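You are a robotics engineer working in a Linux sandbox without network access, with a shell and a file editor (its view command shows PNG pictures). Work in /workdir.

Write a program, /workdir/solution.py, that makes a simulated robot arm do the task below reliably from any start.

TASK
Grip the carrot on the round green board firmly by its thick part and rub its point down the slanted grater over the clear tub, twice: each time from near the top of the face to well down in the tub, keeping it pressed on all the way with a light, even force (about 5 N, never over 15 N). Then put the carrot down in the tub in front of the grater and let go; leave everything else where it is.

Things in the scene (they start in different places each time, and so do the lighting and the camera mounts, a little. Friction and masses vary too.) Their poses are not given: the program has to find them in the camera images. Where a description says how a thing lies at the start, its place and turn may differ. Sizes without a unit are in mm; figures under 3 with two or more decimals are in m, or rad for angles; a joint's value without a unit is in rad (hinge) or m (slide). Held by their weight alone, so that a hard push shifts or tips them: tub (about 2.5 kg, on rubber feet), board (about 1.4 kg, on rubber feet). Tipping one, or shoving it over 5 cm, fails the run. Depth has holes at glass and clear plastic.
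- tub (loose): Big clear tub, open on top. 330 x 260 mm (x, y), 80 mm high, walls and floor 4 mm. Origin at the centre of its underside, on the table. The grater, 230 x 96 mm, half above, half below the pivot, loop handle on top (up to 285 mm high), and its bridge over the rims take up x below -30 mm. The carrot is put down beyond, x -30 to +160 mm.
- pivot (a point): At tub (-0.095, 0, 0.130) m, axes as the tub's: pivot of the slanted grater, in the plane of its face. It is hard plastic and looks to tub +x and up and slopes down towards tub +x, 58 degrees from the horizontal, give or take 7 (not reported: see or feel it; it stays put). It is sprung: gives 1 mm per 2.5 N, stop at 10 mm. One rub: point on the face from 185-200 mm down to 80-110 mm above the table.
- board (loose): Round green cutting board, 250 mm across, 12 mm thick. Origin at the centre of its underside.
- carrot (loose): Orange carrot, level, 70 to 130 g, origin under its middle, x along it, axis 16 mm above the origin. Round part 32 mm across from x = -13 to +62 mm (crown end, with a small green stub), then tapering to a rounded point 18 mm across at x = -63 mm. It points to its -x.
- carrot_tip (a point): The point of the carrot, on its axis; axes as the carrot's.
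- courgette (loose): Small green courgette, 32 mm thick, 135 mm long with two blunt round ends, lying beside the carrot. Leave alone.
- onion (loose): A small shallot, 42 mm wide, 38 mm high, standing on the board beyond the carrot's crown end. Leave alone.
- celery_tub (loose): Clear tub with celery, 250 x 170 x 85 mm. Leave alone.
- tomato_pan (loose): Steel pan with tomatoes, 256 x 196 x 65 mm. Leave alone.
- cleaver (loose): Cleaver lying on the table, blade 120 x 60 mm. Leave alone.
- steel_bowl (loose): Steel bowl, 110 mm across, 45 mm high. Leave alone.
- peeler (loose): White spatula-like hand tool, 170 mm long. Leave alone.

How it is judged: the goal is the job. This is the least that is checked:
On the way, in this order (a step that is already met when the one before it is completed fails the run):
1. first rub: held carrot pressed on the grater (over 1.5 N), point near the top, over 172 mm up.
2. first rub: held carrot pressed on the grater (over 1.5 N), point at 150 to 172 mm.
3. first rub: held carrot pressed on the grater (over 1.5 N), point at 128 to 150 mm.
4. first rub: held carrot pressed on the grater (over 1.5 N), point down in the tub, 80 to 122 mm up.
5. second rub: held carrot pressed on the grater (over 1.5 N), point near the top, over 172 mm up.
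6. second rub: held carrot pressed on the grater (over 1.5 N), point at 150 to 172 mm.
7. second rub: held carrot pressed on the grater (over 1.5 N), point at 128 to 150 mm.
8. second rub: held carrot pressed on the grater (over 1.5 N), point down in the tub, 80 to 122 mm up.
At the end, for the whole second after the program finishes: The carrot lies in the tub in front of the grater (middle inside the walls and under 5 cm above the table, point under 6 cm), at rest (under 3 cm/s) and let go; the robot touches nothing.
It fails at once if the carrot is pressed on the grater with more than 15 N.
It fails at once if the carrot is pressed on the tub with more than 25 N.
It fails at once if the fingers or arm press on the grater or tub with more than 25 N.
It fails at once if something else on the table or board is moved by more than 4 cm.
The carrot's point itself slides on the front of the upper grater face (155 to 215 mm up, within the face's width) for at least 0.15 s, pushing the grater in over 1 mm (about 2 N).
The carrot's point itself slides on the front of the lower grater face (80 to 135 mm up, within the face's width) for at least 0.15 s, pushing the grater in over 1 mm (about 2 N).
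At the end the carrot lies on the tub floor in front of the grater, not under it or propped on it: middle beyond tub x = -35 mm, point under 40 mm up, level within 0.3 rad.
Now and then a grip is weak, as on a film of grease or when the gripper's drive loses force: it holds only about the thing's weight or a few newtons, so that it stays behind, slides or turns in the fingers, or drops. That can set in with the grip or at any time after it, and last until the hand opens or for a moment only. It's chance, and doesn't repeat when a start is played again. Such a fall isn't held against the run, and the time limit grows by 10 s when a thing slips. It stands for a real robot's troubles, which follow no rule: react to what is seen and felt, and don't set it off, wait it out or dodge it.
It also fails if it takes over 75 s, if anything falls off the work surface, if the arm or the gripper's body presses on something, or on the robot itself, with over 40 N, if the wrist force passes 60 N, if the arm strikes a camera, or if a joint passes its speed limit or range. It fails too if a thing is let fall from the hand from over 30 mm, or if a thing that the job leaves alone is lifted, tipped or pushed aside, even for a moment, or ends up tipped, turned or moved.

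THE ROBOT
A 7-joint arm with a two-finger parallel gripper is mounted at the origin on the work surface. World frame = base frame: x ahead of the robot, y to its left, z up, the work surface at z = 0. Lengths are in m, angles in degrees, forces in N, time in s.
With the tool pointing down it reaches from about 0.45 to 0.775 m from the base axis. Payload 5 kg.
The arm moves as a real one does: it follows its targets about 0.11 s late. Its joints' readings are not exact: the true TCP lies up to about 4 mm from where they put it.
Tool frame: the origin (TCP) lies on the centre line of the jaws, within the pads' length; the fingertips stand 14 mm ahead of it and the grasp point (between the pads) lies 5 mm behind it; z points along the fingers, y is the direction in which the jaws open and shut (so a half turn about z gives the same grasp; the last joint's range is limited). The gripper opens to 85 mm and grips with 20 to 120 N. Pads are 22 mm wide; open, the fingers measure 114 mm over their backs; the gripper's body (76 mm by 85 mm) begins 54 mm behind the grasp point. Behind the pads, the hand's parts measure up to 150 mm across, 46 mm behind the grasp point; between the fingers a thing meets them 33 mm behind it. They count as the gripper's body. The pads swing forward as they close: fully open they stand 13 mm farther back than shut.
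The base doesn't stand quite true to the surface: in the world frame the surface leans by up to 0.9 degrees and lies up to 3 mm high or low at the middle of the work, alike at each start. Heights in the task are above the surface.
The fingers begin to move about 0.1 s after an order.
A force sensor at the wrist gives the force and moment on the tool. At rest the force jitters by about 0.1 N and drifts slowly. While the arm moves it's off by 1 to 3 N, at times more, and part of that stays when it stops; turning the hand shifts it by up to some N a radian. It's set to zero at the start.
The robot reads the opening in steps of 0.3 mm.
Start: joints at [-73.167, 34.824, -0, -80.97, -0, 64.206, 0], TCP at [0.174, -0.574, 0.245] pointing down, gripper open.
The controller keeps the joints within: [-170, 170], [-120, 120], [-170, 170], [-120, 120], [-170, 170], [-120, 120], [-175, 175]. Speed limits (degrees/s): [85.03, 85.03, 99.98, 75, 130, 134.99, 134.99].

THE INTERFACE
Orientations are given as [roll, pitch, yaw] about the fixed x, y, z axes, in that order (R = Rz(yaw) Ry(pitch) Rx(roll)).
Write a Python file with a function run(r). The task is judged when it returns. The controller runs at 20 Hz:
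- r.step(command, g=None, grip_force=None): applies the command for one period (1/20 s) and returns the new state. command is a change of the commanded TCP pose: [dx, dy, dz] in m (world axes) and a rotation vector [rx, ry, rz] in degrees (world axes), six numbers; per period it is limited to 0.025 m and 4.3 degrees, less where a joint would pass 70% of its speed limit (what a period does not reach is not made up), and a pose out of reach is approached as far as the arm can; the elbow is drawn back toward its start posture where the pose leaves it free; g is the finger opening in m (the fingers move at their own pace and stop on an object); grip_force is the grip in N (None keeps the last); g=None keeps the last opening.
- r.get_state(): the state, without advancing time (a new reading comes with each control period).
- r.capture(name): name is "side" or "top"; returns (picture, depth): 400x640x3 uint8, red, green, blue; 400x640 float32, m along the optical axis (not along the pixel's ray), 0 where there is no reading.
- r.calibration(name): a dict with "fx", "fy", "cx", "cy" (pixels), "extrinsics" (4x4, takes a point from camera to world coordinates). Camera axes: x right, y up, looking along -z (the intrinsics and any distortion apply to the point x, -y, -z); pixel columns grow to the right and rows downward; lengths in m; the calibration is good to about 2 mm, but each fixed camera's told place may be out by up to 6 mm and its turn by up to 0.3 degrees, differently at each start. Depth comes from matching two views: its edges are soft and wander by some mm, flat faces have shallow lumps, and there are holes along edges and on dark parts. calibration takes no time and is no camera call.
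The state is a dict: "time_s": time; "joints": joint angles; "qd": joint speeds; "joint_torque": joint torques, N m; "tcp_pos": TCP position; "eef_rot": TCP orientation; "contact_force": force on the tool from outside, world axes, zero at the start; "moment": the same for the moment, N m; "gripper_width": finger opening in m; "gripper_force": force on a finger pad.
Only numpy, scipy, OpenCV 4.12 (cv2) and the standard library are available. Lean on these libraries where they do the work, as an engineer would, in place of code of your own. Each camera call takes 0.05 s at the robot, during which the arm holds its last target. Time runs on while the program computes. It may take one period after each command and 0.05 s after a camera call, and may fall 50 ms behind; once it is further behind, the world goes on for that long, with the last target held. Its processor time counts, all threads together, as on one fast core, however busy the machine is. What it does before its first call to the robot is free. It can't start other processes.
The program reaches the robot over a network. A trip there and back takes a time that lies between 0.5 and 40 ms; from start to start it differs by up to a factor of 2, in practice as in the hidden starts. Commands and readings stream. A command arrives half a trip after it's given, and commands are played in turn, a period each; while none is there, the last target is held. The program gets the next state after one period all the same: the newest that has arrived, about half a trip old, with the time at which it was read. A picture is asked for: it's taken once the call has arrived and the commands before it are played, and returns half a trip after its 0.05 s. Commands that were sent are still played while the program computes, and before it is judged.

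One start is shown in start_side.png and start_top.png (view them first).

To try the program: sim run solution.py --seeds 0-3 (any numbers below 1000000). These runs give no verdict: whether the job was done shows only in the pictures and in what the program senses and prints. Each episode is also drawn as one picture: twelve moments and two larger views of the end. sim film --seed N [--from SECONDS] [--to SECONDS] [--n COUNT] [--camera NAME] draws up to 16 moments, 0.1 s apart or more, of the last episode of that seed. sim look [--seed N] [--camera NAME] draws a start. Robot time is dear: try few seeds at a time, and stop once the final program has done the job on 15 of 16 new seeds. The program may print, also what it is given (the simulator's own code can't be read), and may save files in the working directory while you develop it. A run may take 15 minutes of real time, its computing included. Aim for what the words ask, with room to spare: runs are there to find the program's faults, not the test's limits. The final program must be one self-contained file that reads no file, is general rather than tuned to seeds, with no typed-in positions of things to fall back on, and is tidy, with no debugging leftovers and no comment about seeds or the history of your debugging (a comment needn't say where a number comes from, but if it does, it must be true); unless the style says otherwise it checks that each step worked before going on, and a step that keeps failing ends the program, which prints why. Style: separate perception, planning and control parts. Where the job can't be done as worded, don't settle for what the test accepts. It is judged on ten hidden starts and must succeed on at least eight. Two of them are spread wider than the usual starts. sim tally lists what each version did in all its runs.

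View /workdir/start_side.png

View /workdir/start_top.png

```bash
cd /workdir; ls -la; sim --help; sim run --help; sim film --help; sim look --help; nproc; python3 -c "import matplotlib; print('mpl')"
```

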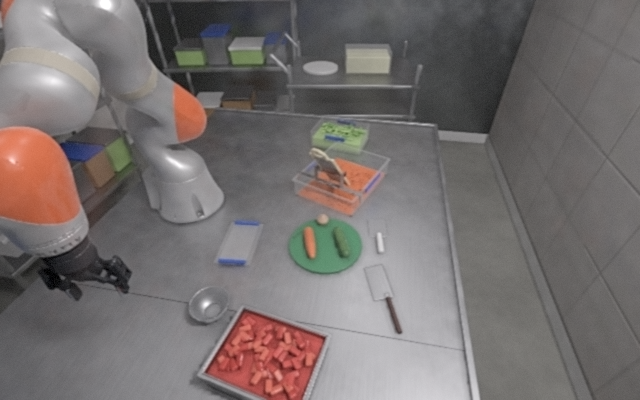

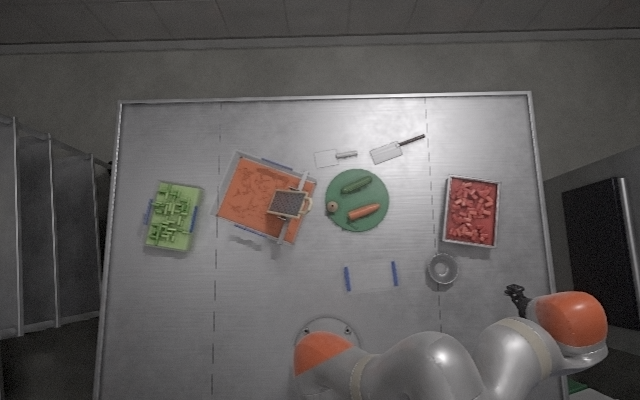

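```text
total 652
drwxr-xr-x  3 agent agent   4096 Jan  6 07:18 .
drwxr-xr-x 23 root  root    4096 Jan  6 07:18 ..
drwxr-xr-x  2 agent agent   4096 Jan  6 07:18 pics
-rw-r--r--  1 agent agent 329593 Jan  1  1970 start_side.png
-rw-r--r--  1 agent agent 322826 Jan  1  1970 start_top.png
usage: sim [-h] {run,look,film,tally} ...

positional arguments:
  {run,look,film,tally}

options:
  -h, --help            show this help message and exit
usage: sim run [-h] [--seeds SEEDS] [--film] program

positional arguments:
  program

options:
  -h, --help     show this help message and exit
  --seeds SEEDS
  --film
usage: sim film [-h] [--seed SEED] [--from START] [--to STOP] [--n N]
                [--camera CAMERA]

options:
  -h, --help       show this help message and exit
  --seed SEED
  --from START
  --to STOP
  --n N
  --camera CAMERA
usage: sim look [-h] [--seed SEED] [--camera CAMERA]

options:
  -h, --help       show this help message and exit
  --seed SEED
  --camera CAMERA
4
Traceback (most recent call last):
  File "<string>", line 1, in <module>
    import matplotlib; print('mpl')
    ^^^^^^^^^^^^^^^^^
ModuleNotFoundError: No module named 'matplotlib'
```

```bash
cd /workdir; mkdir -p data; cat > grab.py <<'E'
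import numpy as np, pickle, os
def run(r):
    d={'state':r.get_state()}
    for c in ('side','top'):
        d[c]=[r.capture(c) for _ in range(4)]
        d[c+'_cal']=r.calibration(c)
    n=len(os.listdir('data'))
    k=int(abs(d['top_cal']['extrinsics'][0][3])*1e7)
    pickle.dump(d,open(f'data/g{k}.pkl','wb'))
    print(k,d['state'],d['top_cal'],d['side_cal'])
E
time sim run grab.py --seeds 0-7; ls data pics
```

```text
seed 0: ran (1.89 s)
  peaks (forces smoothed over 0.04 s; joint_speed as a share of its limit): {'wrist_N': 0.03, 'joint_speed': 0.0}
  printed:
    3177722 {'time_s': 0.0, 'joints': array([-7.31684196e+01,  3.48234209e+01,  3.29180085e-03, -8.09697188e+01,
           -2.18880869e-06,  6.42011849e+01,  3.24503317e-03]), 'qd': array([-0.06167655, -0.00812024, -0.02088926,  0.00842346,  0.02317044,
            0.0710698 ,  0.01155765]), 'joint_torque': array([ 1.70496460e-01, -5.85130850e+01, -3.28098982e-01,  2.38231984e+01,
           -6.29412671e-01,  1.94700959e-02,  2.88012203e-02]), 'tcp_pos': array([ 0.17377133, -0.57430328,  0.24533534]), 'eef_rot': array([-1.79998122e+02, -5.67535795e-03, -7.31689615e+01]), 'contact_force': array([0., 0., 0.]), 'moment': array([-0.00136607, -0.00088362, -0.00205479]), 'gripper_force': 0.0, 'gripper_width': 0.08552599999999999} {'fx': 388.86797450407886, 'fy': 388.86797450407886, 'cx': 315.0385323517281, 'cy': 192.5634509052724, 'extrinsics': array([[ 0.01094136,  0.98602312, -0.16624889,  0.31777221],
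           [-0.99992301,  0.01176201,  0.00395249,  0.01628711],
           [ 0.00585266,  0.16619284,  0.9860759 ,  1.52395826],
           [ 0.        ,  0.        ,  0.        ,  1.        ]])} {'fx': 325.2937704795732, 'fy': 325.2937704795732, 'cx': 326.9208671010703, 'cy': 200.60916299638788, 'extrinsics': array([[ 0.98911893, -0.08524323,  0.11990551,  0.69786612],
           [ 0.1464557 ,  0.64779097, -0.74760791, -0.85373159],
           [-0.01394519,  0.75703398,  0.65322667,  0.85601022],
           [ 0.        ,  0.        ,  0.        ,  1.        ]])}
seed 1: ran (2.0 s)
  peaks (forces smoothed over 0.04 s; joint_speed as a share of its limit): {'wrist_N': 0.03, 'joint_speed': 0.0}
  printed:
    3170935 {'time_s': 0.0, 'joints': array([-7.31663341e+01,  3.48253321e+01,  3.83384541e-04, -8.09717947e+01,
            5.86939565e-04,  6.42067012e+01, -8.77111653e-04]), 'qd': array([-0.05477661,  0.00940312,  0.0691338 ,  0.04924314,  0.02909339,
            0.03525375,  0.02507588]), 'joint_torque': array([ 1.74696690e-01, -5.84818313e+01, -3.13074188e-01,  2.38604025e+01,
           -6.01572270e-01,  3.14737071e-02,  2.83118713e-02]), 'tcp_pos': array([ 0.17375376, -0.5742585 ,  0.24530228]), 'eef_rot': array([-1.79999253e+02,  3.82798539e-03, -7.31653976e+01]), 'contact_force': array([0., 0., 0.]), 'moment': array([ 0.00202768, -0.00463924,  0.00137257]), 'gripper_force': 0.0, 'gripper_width': 0.08552599999999999} {'fx': 388.86797450407886, 'fy': 388.86797450407886, 'cx': 315.0385323517281, 'cy': 192.5634509052724, 'extrinsics': array([[ 0.01419347,  0.98519443, -0.17085224,  0.31709353],
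           [-0.99956718,  0.01838351,  0.02296727,  0.0368746 ],
           [ 0.02576809,  0.1704523 ,  0.98502894,  1.50574684],
           [ 0.        ,  0.        ,  0.        ,  1.        ]])} {'fx': 325.2937704795732, 'fy': 325.2937704795732, 'cx': 326.9208671010703, 'cy': 200.60916299638788, 'extrinsics': array([[ 0.98292159, -0.11075808,  0.14696187,  0.71433548],
           [ 0.18379896,  0.63041634, -0.75418378, -0.85631717],
           [-0.00911521,  0.76831496,  0.64000706,  0.85181059],
           [ 0.        ,  0.        ,  0.        ,  1.        ]])}
seed 2: ran (1.94 s)
  peaks (forces smoothed over 0.04 s; joint_speed as a share of its limit): {'wrist_N': 0.03, 'joint_speed': 0.0}
  printed:
    3149152 {'time_s': 0.0, 'joints': array([-7.31635270e+01,  3.48254035e+01,  1.72469433e-03, -8.09699133e+01,
           -1.68203537e-03,  6.42083743e+01,  5.12749893e-04]), 'qd': array([ 0.01492218,  0.02822935,  0.04646559, -0.02597586,  0.02326856,
            0.0111778 ,  0.01049026]), 'joint_torque': array([ 1.69932631e-01, -5.85105186e+01, -3.59785317e-01,  2.38228575e+01,
           -6.20850386e-01,  2.15912402e-02, -5.00459983e-03]), 'tcp_pos': array([ 0.17378657, -0.57425548,  0.24531335]), 'eef_rot': array([ 1.79999470e+02,  3.69107941e-03, -7.31618920e+01]), 'contact_force': array([0., 0., 0.]), 'moment': array([ 0.00051066,  0.00266417, -0.00145101]), 'gripper_force': 0.0, 'gripper_width': 0.08552599999999999} {'fx': 388.86797450407886, 'fy': 388.86797450407886, 'cx': 315.0385323517281, 'cy': 192.5634509052724, 'extrinsics': array([[ 2.27781688e-03,  9.86060574e-01, -1.66371137e-01,
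             3.14915242e-01],
           [-9.99801873e-01, -1.04427038e-03, -1.98777233e-02,
             8.22234832e-03],
           [-1.97743757e-02,  1.66383453e-01,  9.85862831e-01,
             1.50713716e+00],
           [ 0.00000000e+00,  0.00000000e+00,  0.00000000e+00,
             1.00000000e+00]])} {'fx': 325.2937704795732, 'fy': 325.2937704795732, 'cx': 326.9208671010703, 'cy': 200.60916299638788, 'extrinsics': array([[ 0.98485764, -0.12435274,  0.12079661,  0.69935172],
           [ 0.17235712,  0.62729622, -0.75946855, -0.8453676 ],
           [ 0.01866673,  0.76878856,  0.63923055,  0.85991129],
           [ 0.        ,  0.        ,  0.        ,  1.        ]])}
seed 3: ran (1.91 s)
  peaks (forces smoothed over 0.04 s; joint_speed as a share of its limit): {'wrist_N': 0.03, 'joint_speed': 0.0}
  printed:
    3438896 {'time_s': 0.0, 'joints': array([-7.31655497e+01,  3.48250283e+01, -3.58291543e-04, -8.09701503e+01,
            3.39380250e-03,  6.42056023e+01,  1.17036766e-03]), 'qd': array([-0.00970772,  0.03754187,  0.00887685, -0.01498972,  0.00040838,
           -0.02927218,  0.00433698]), 'joint_torque': array([ 2.01663285e-01, -5.84971722e+01, -3.43468104e-01,  2.37943150e+01,
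           -6.21662926e-01,  3.97316731e-02,  3.48346526e-02]), 'tcp_pos': array([ 0.17377234, -0.57427301,  0.24531579]), 'eef_rot': array([-1.79997149e+02,  7.80941859e-04, -7.31684910e+01]), 'contact_force': array([0., 0., 0.]), 'moment': array([-0.00134951, -0.00187606, -0.00286883]), 'gripper_force': 0.0, 'gripper_width': 0.08552599999999999} {'fx': 388.86797450407886, 'fy': 388.86797450407886, 'cx': 315.0385323517281, 'cy': 192.5634509052724, 'extrinsics': array([[ 1.48204082e-02,  9.90894419e-01, -1.33823037e-01,
             3.43889639e-01],
           [-9.99886493e-01,  1.50500522e-02,  7.04563400e-04,
             4.86740919e-03],
           [ 2.71219163e-03,  1.33797405e-01,  9.91004994e-01,
             1.54000292e+00],
           [ 0.00000000e+00,  0.00000000e+00,  0.00000000e+00,
             1.00000000e+00]])} {'fx': 325.2937704795732, 'fy': 325.2937704795732, 'cx': 326.9208671010703, 'cy': 200.60916299638788, 'extrinsics': array([[ 0.98210526, -0.12692904,  0.13913399,  0.71526795],
           [ 0.1882056 ,  0.6343049 , -0.74982395, -0.84325937],
           [ 0.00692106,  0.76259184,  0.64684294,  0.8487186 ],
           [ 0.        ,  0.        ,  0.        ,  1.        ]])}
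seed 4: ran (1.92 s)
  peaks (forces smoothed over 0.04 s; joint_speed as a share of its limit): {'wrist_N': 0.03, 'joint_speed': 0.0}
  printed:
    3338333 {'time_s': 0.0, 'joints': array([-7.31658426e+01,  3.48254199e+01,  1.13578445e-03, -8.09684781e+01,
            1.02197413e-03,  6.42054601e+01, -3.35528723e-03]), 'qd': array([-0.02813407, -0.009532  , -0.00347366,  0.0195517 ,  0.01850525,
           -0.01001424,  0.00421464]), 'joint_torque': array([ 1.81148565e-01, -5.85358124e+01, -3.54889220e-01,  2.38285891e+01,
           -6.35880622e-01,  6.27361029e-02, -1.25758052e-02]), 'tcp_pos': array([ 0.17377701, -0.57428553,  0.2453222 ]), 'eef_rot': array([-1.79998431e+02, -6.41969500e-04, -7.31619997e+01]), 'contact_force': array([0., 0., 0.]), 'moment': array([ 0.00532861, -0.00382723,  0.00572232]), 'gripper_force': 0.0, 'gripper_width': 0.08552599999999999} {'fx': 388.86797450407886, 'fy': 388.86797450407886, 'cx': 315.0385323517281, 'cy': 192.5634509052724, 'extrinsics': array([[-2.70300408e-02,  9.85690201e-01, -1.66385713e-01,
             3.33833327e-01],
           [-9.99634612e-01, -2.66302199e-02,  4.63391676e-03,
             7.81525257e-03],
           [ 1.36718212e-04,  1.66450173e-01,  9.86049857e-01,
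             1.52963869e+00],
           [ 0.00000000e+00,  0.00000000e+00,  0.00000000e+00,
             1.00000000e+00]])} {'fx': 325.2937704795732, 'fy': 325.2937704795732, 'cx': 326.9208671010703, 'cy': 200.60916299638788, 'extrinsics': array([[ 0.99243931, -0.06708987,  0.10277727,  0.69086867],
           [ 0.12147704,  0.65656671, -0.74442158, -0.84484437],
           [-0.01753699,  0.75127832,  0.65975249,  0.849909  ],
           [ 0.        ,  0.        ,  0.        ,  1.        ]])}
seed 5: ran (1.99 s)
  peaks (forces smoothed over 0.04 s; joint_speed as a share of its limit): {'wrist_N': 0.03, 'joint_speed': 0.0}
  printed:
    3209992 {'time_s': 0.0, 'joints': array([-7.31653926e+01,  3.48232086e+01,  5.93509164e-04, -8.09733307e+01,
            1.41814822e-03,  6.42028397e+01, -3.98693893e-03]), 'qd': array([-0.03763514, -0.03040472,  0.03253706,  0.0076879 ,  0.02120691,
           -0.0600735 , -0.02314258]), 'joint_torque': array([ 1.94184406e-01, -5.85434034e+01, -3.26244708e-01,  2.37799291e+01,
           -6.41520427e-01,  1.38294340e-02,  4.15553835e-02]), 'tcp_pos': array([ 0.17377196, -0.57426466,  0.24531486]), 'eef_rot': array([-1.79998384e+02, -6.21210039e-04, -7.31615356e+01]), 'contact_force': array([0., 0., 0.]), 'moment': array([-0.00045033,  0.00120539,  0.00193225]), 'gripper_force': 0.0, 'gripper_width': 0.08552599999999999} {'fx': 388.86797450407886, 'fy': 388.86797450407886, 'cx': 315.0385323517281, 'cy': 192.5634509052724, 'extrinsics': array([[-0.00686497,  0.9872029 , -0.15932139,  0.32099929],
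           [-0.99993244, -0.00528237,  0.01035475,  0.0160808 ],
           [ 0.00938064,  0.15938171,  0.98717246,  1.53731003],
           [ 0.        ,  0.        ,  0.        ,  1.        ]])} {'fx': 325.2937704795732, 'fy': 325.2937704795732, 'cx': 326.9208671010703, 'cy': 200.60916299638788, 'extrinsics': array([[ 0.98488151, -0.100887  ,  0.14081983,  0.70432012],
           [ 0.17272593,  0.6338478 , -0.75392488, -0.85667318],
           [-0.01319712,  0.76684991,  0.64169078,  0.87012068],
           [ 0.        ,  0.        ,  0.        ,  1.        ]])}
seed 6: ran (1.9 s)
  peaks (forces smoothed over 0.04 s; joint_speed as a share of its limit): {'wrist_N': 0.03, 'joint_speed': 0.0}
  printed:
    3127395 {'time_s': 0.0, 'joints': array([-7.31686069e+01,  3.48228660e+01,  5.18182093e-04, -8.09710450e+01,
           -2.37511165e-03,  6.42080143e+01, -3.78591824e-04]), 'qd': array([-0.01138098, -0.01322584,  0.00313119,  0.02304186,  0.01001206,
           -0.01289703,  0.00868313]), 'joint_torque': array([ 2.07653221e-01, -5.84834508e+01, -3.26765179e-01,  2.38288051e+01,
           -6.55330641e-01,  3.76114713e-02,  6.49114602e-03]), 'tcp_pos': array([ 0.1737208 , -0.57427308,  0.24533281]), 'eef_rot': array([ 1.79998157e+02,  1.92539449e-03, -7.31667695e+01]), 'contact_force': array([0., 0., 0.]), 'moment': array([0.00234429, 0.00085311, 0.0010873 ]), 'gripper_force': 0.0, 'gripper_width': 0.08552599999999999} {'fx': 388.86797450407886, 'fy': 388.86797450407886, 'cx': 315.0385323517281, 'cy': 192.5634509052724, 'extrinsics': array([[ 0.01830032,  0.98302164, -0.1825748 ,  0.31273957],
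           [-0.99968195,  0.021159  ,  0.01372179,  0.02081811],
           [ 0.01735191,  0.18226562,  0.98309621,  1.50402239],
           [ 0.        ,  0.        ,  0.        ,  1.        ]])} {'fx': 325.2937704795732, 'fy': 325.2937704795732, 'cx': 326.9208671010703, 'cy': 200.60916299638788, 'extrinsics': array([[ 9.87911918e-01, -9.98361026e-02,  1.18586656e-01,
             6.99366866e-01],
           [ 1.55014264e-01,  6.40129366e-01, -7.52465928e-01,
            -8.30075266e-01],
           [-7.87535208e-04,  7.61752681e-01,  6.47867450e-01,
             8.42444509e-01],
           [ 0.00000000e+00,  0.00000000e+00,  0.00000000e+00,
             1.00000000e+00]])}
seed 7: ran (2.02 s)
  peaks (forces smoothed over 0.04 s; joint_speed as a share of its limit): {'wrist_N': 0.03, 'joint_speed': 0.0}
  printed:
    3019739 {'time_s': 0.0, 'joints': array([-7.31678427e+01,  3.48254910e+01,  7.38250755e-05, -8.09741315e+01,
            1.03878605e-03,  6.42035150e+01, -4.88213832e-04]), 'qd': array([-0.01235562,  0.0155633 ,  0.05691021, -0.01861856,  0.01779604,
            0.01789741, -0.01345503]), 'joint_torque': array([ 2.34625956e-01, -5.85321901e+01, -3.78744909e-01,  2.38577271e+01,
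           -6.38178571e-01, -1.41308190e-02,  3.10983012e-02]), 'tcp_pos': array([ 0.17373677, -0.57426031,  0.24528592]), 'eef_rot': array([-1.79999023e+02,  3.13760577e-03, -7.31677460e+01]), 'contact_force': array([0., 0., 0.]), 'moment': array([-0.00286161,  0.00191638,  0.00519159]), 'gripper_force': 0.0, 'gripper_width': 0.08552599999999999} {'fx': 388.86797450407886, 'fy': 388.86797450407886, 'cx': 315.0385323517281, 'cy': 192.5634509052724, 'extrinsics': array([[ 0.02945877,  0.98295908, -0.1814487 ,  0.30197394],
           [-0.99956017,  0.02834935, -0.00870533,  0.01612033],
           [-0.00341303,  0.18162534,  0.98336188,  1.51435423],
           [ 0.        ,  0.        ,  0.        ,  1.        ]])} {'fx': 325.2937704795732, 'fy': 325.2937704795732, 'cx': 326.9208671010703, 'cy': 200.60916299638788, 'extrinsics': array([[ 0.98964763, -0.0724131 ,  0.12391092,  0.69049266],
           [ 0.14125768,  0.64411135, -0.75177579, -0.85968836],
           [-0.02537401,  0.7614965 ,  0.64767218,  0.84989554],
           [ 0.        ,  0.        ,  0.        ,  1.        ]])}
8 run
data:
g3019739.pkl
g3127395.pkl
g3149152.pkl
g3170935.pkl
g3177722.pkl
g3209992.pkl
g3338333.pkl
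g3438896.pkl

pics:

real	0m12.872s
user	0m0.021s
sys	0m0.004s
```

```bash
cd /workdir; i=0; for k in 3177722 3170935 3149152 3438896 3338333 3209992 3127395 3019739; do mv data/g$k.pkl data/s$i.pkl; i=$((i+1)); done
cat > v1.py <<'E'
import numpy as np,pickle,cv2
for cam,box in (('top',(190,120,420,280)),('side',(240,120,440,290))):
  rows=[]
  for s in range(8):
    d=pickle.load(open(f'data/s{s}.pkl','rb'))
    im=np.mean([c[0] for c in d[cam]],0).astype(np.uint8)
    x0,y0,x1,y1=box
    rows.append(cv2.resize(im[y0:y1,x0:x1,::-1],None,fx=3,fy=3,interpolation=cv2.INTER_CUBIC))
  cv2.imwrite(f'pics/{cam}_all.png',np.vstack([np.hstack(rows[i:i+2]) for i in range(0,8,2)]))
E
python3 v1.py
```

View /workdir/pics/top_all.png

View /workdir/pics/side_all.png

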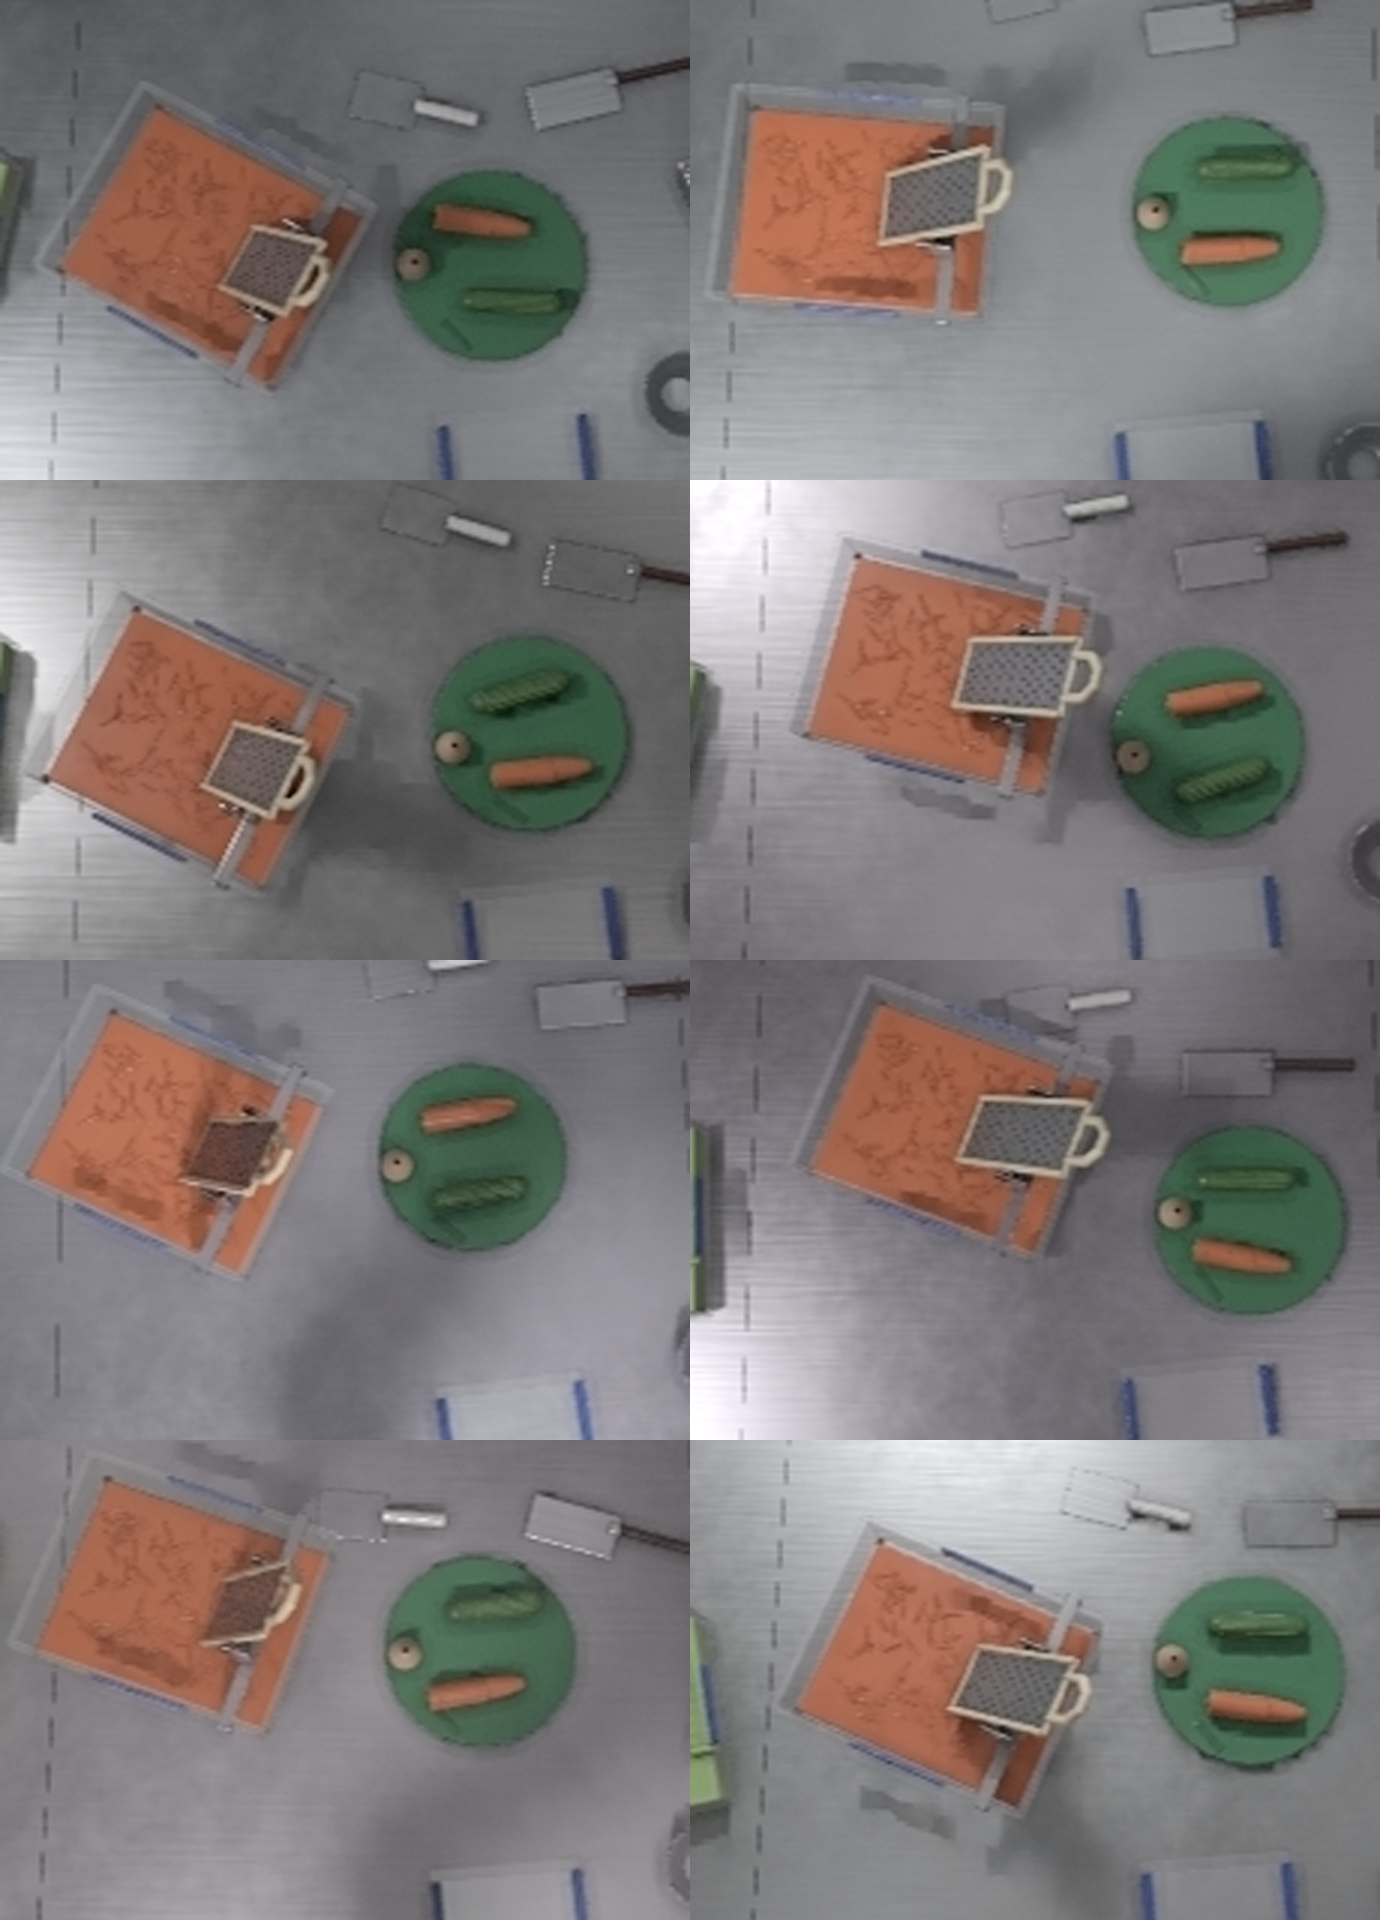

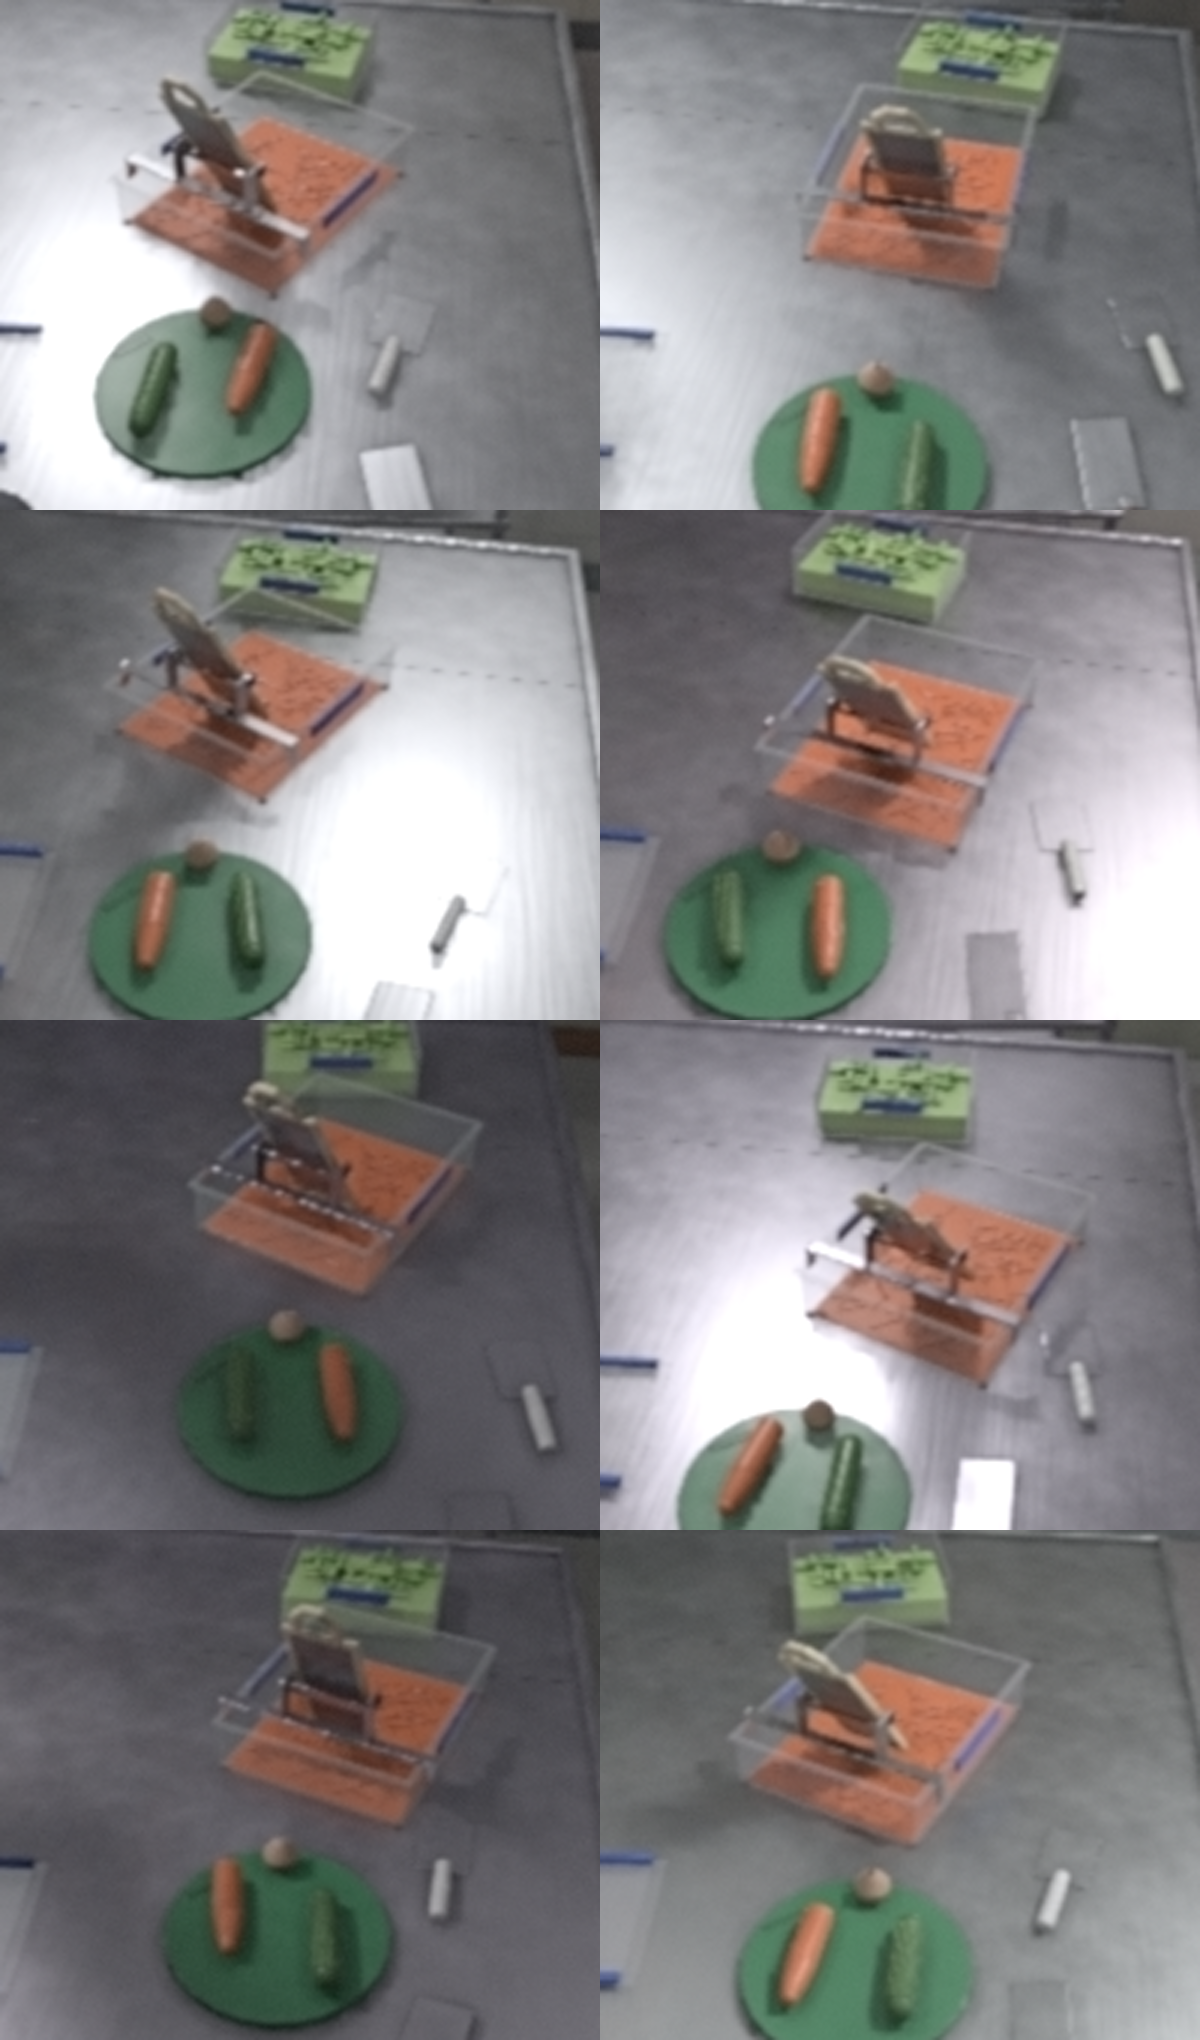

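```bash
cd /workdir; cat > v2.py <<'E'
import numpy as np,pickle,cv2
def cloud(dep,cal):
    v,u=np.mgrid[:400,:640]
    p=np.stack([(u-cal['cx'])/cal['fx']*dep,-(v-cal['cy'])/cal['fy']*dep,-dep],-1)
    E=cal['extrinsics'];return p@E[:3,:3].T+E[:3,3]
if __name__=='__main__':
 for cam,box in (('top',(190,120,420,280)),('side',(240,120,440,290))):
  rows=[]
  for s in (0,1,4,6):
    d=pickle.load(open(f'data/s{s}.pkl','rb'))
    D=np.array([c[1] for c in d[cam]])
    x0,y0,x1,y1=box
    ok=(D>0).all(0)
    print(cam,s,'temporal sd',np.median(D.std(0,ddof=1)[y0:y1,x0:x1][ok[y0:y1,x0:x1]]), 'rgb sd',np.std([c[0] for c in d[cam]],0,ddof=1).mean())
    P=cloud(D[0],d[cam+'_cal'])
    for lo,hi in((-.015,.05),(0,.3)):
      im=cv2.applyColorMap(np.clip((P[...,2]-lo)/(hi-lo)*255,0,255).astype(np.uint8),cv2.COLORMAP_TURBO);im[D[0]==0]=0
      rows.append(cv2.resize(im[y0:y1,x0:x1],None,fx=3,fy=3,interpolation=cv2.INTER_NEAREST))
  cv2.imwrite(f'pics/{cam}_d.png',np.vstack([np.hstack(rows[i:i+2]) for i in range(0,8,2)]))
E
python3 v2.py
```

View /workdir/pics/top_d.png

View /workdir/pics/side_d.png

```text
top 0 temporal sd 0.0032403136 rgb sd 1.7801663727873738
top 1 temporal sd 0.0031958702 rgb sd 1.631289653606452
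top 4 temporal sd 0.0032930528 rgb sd 1.5563575375893104
top 6 temporal sd 0.003211503 rgb sd 1.6068678481261913
side 0 temporal sd 0.0026160046 rgb sd 1.7428673087692448
side 1 temporal sd 0.0026889618 rgb sd 1.7505648975079813
side 4 temporal sd 0.0025293147 rgb sd 2.0846068508120905
side 6 temporal sd 0.0025607229 rgb sd 2.088791969427029
```

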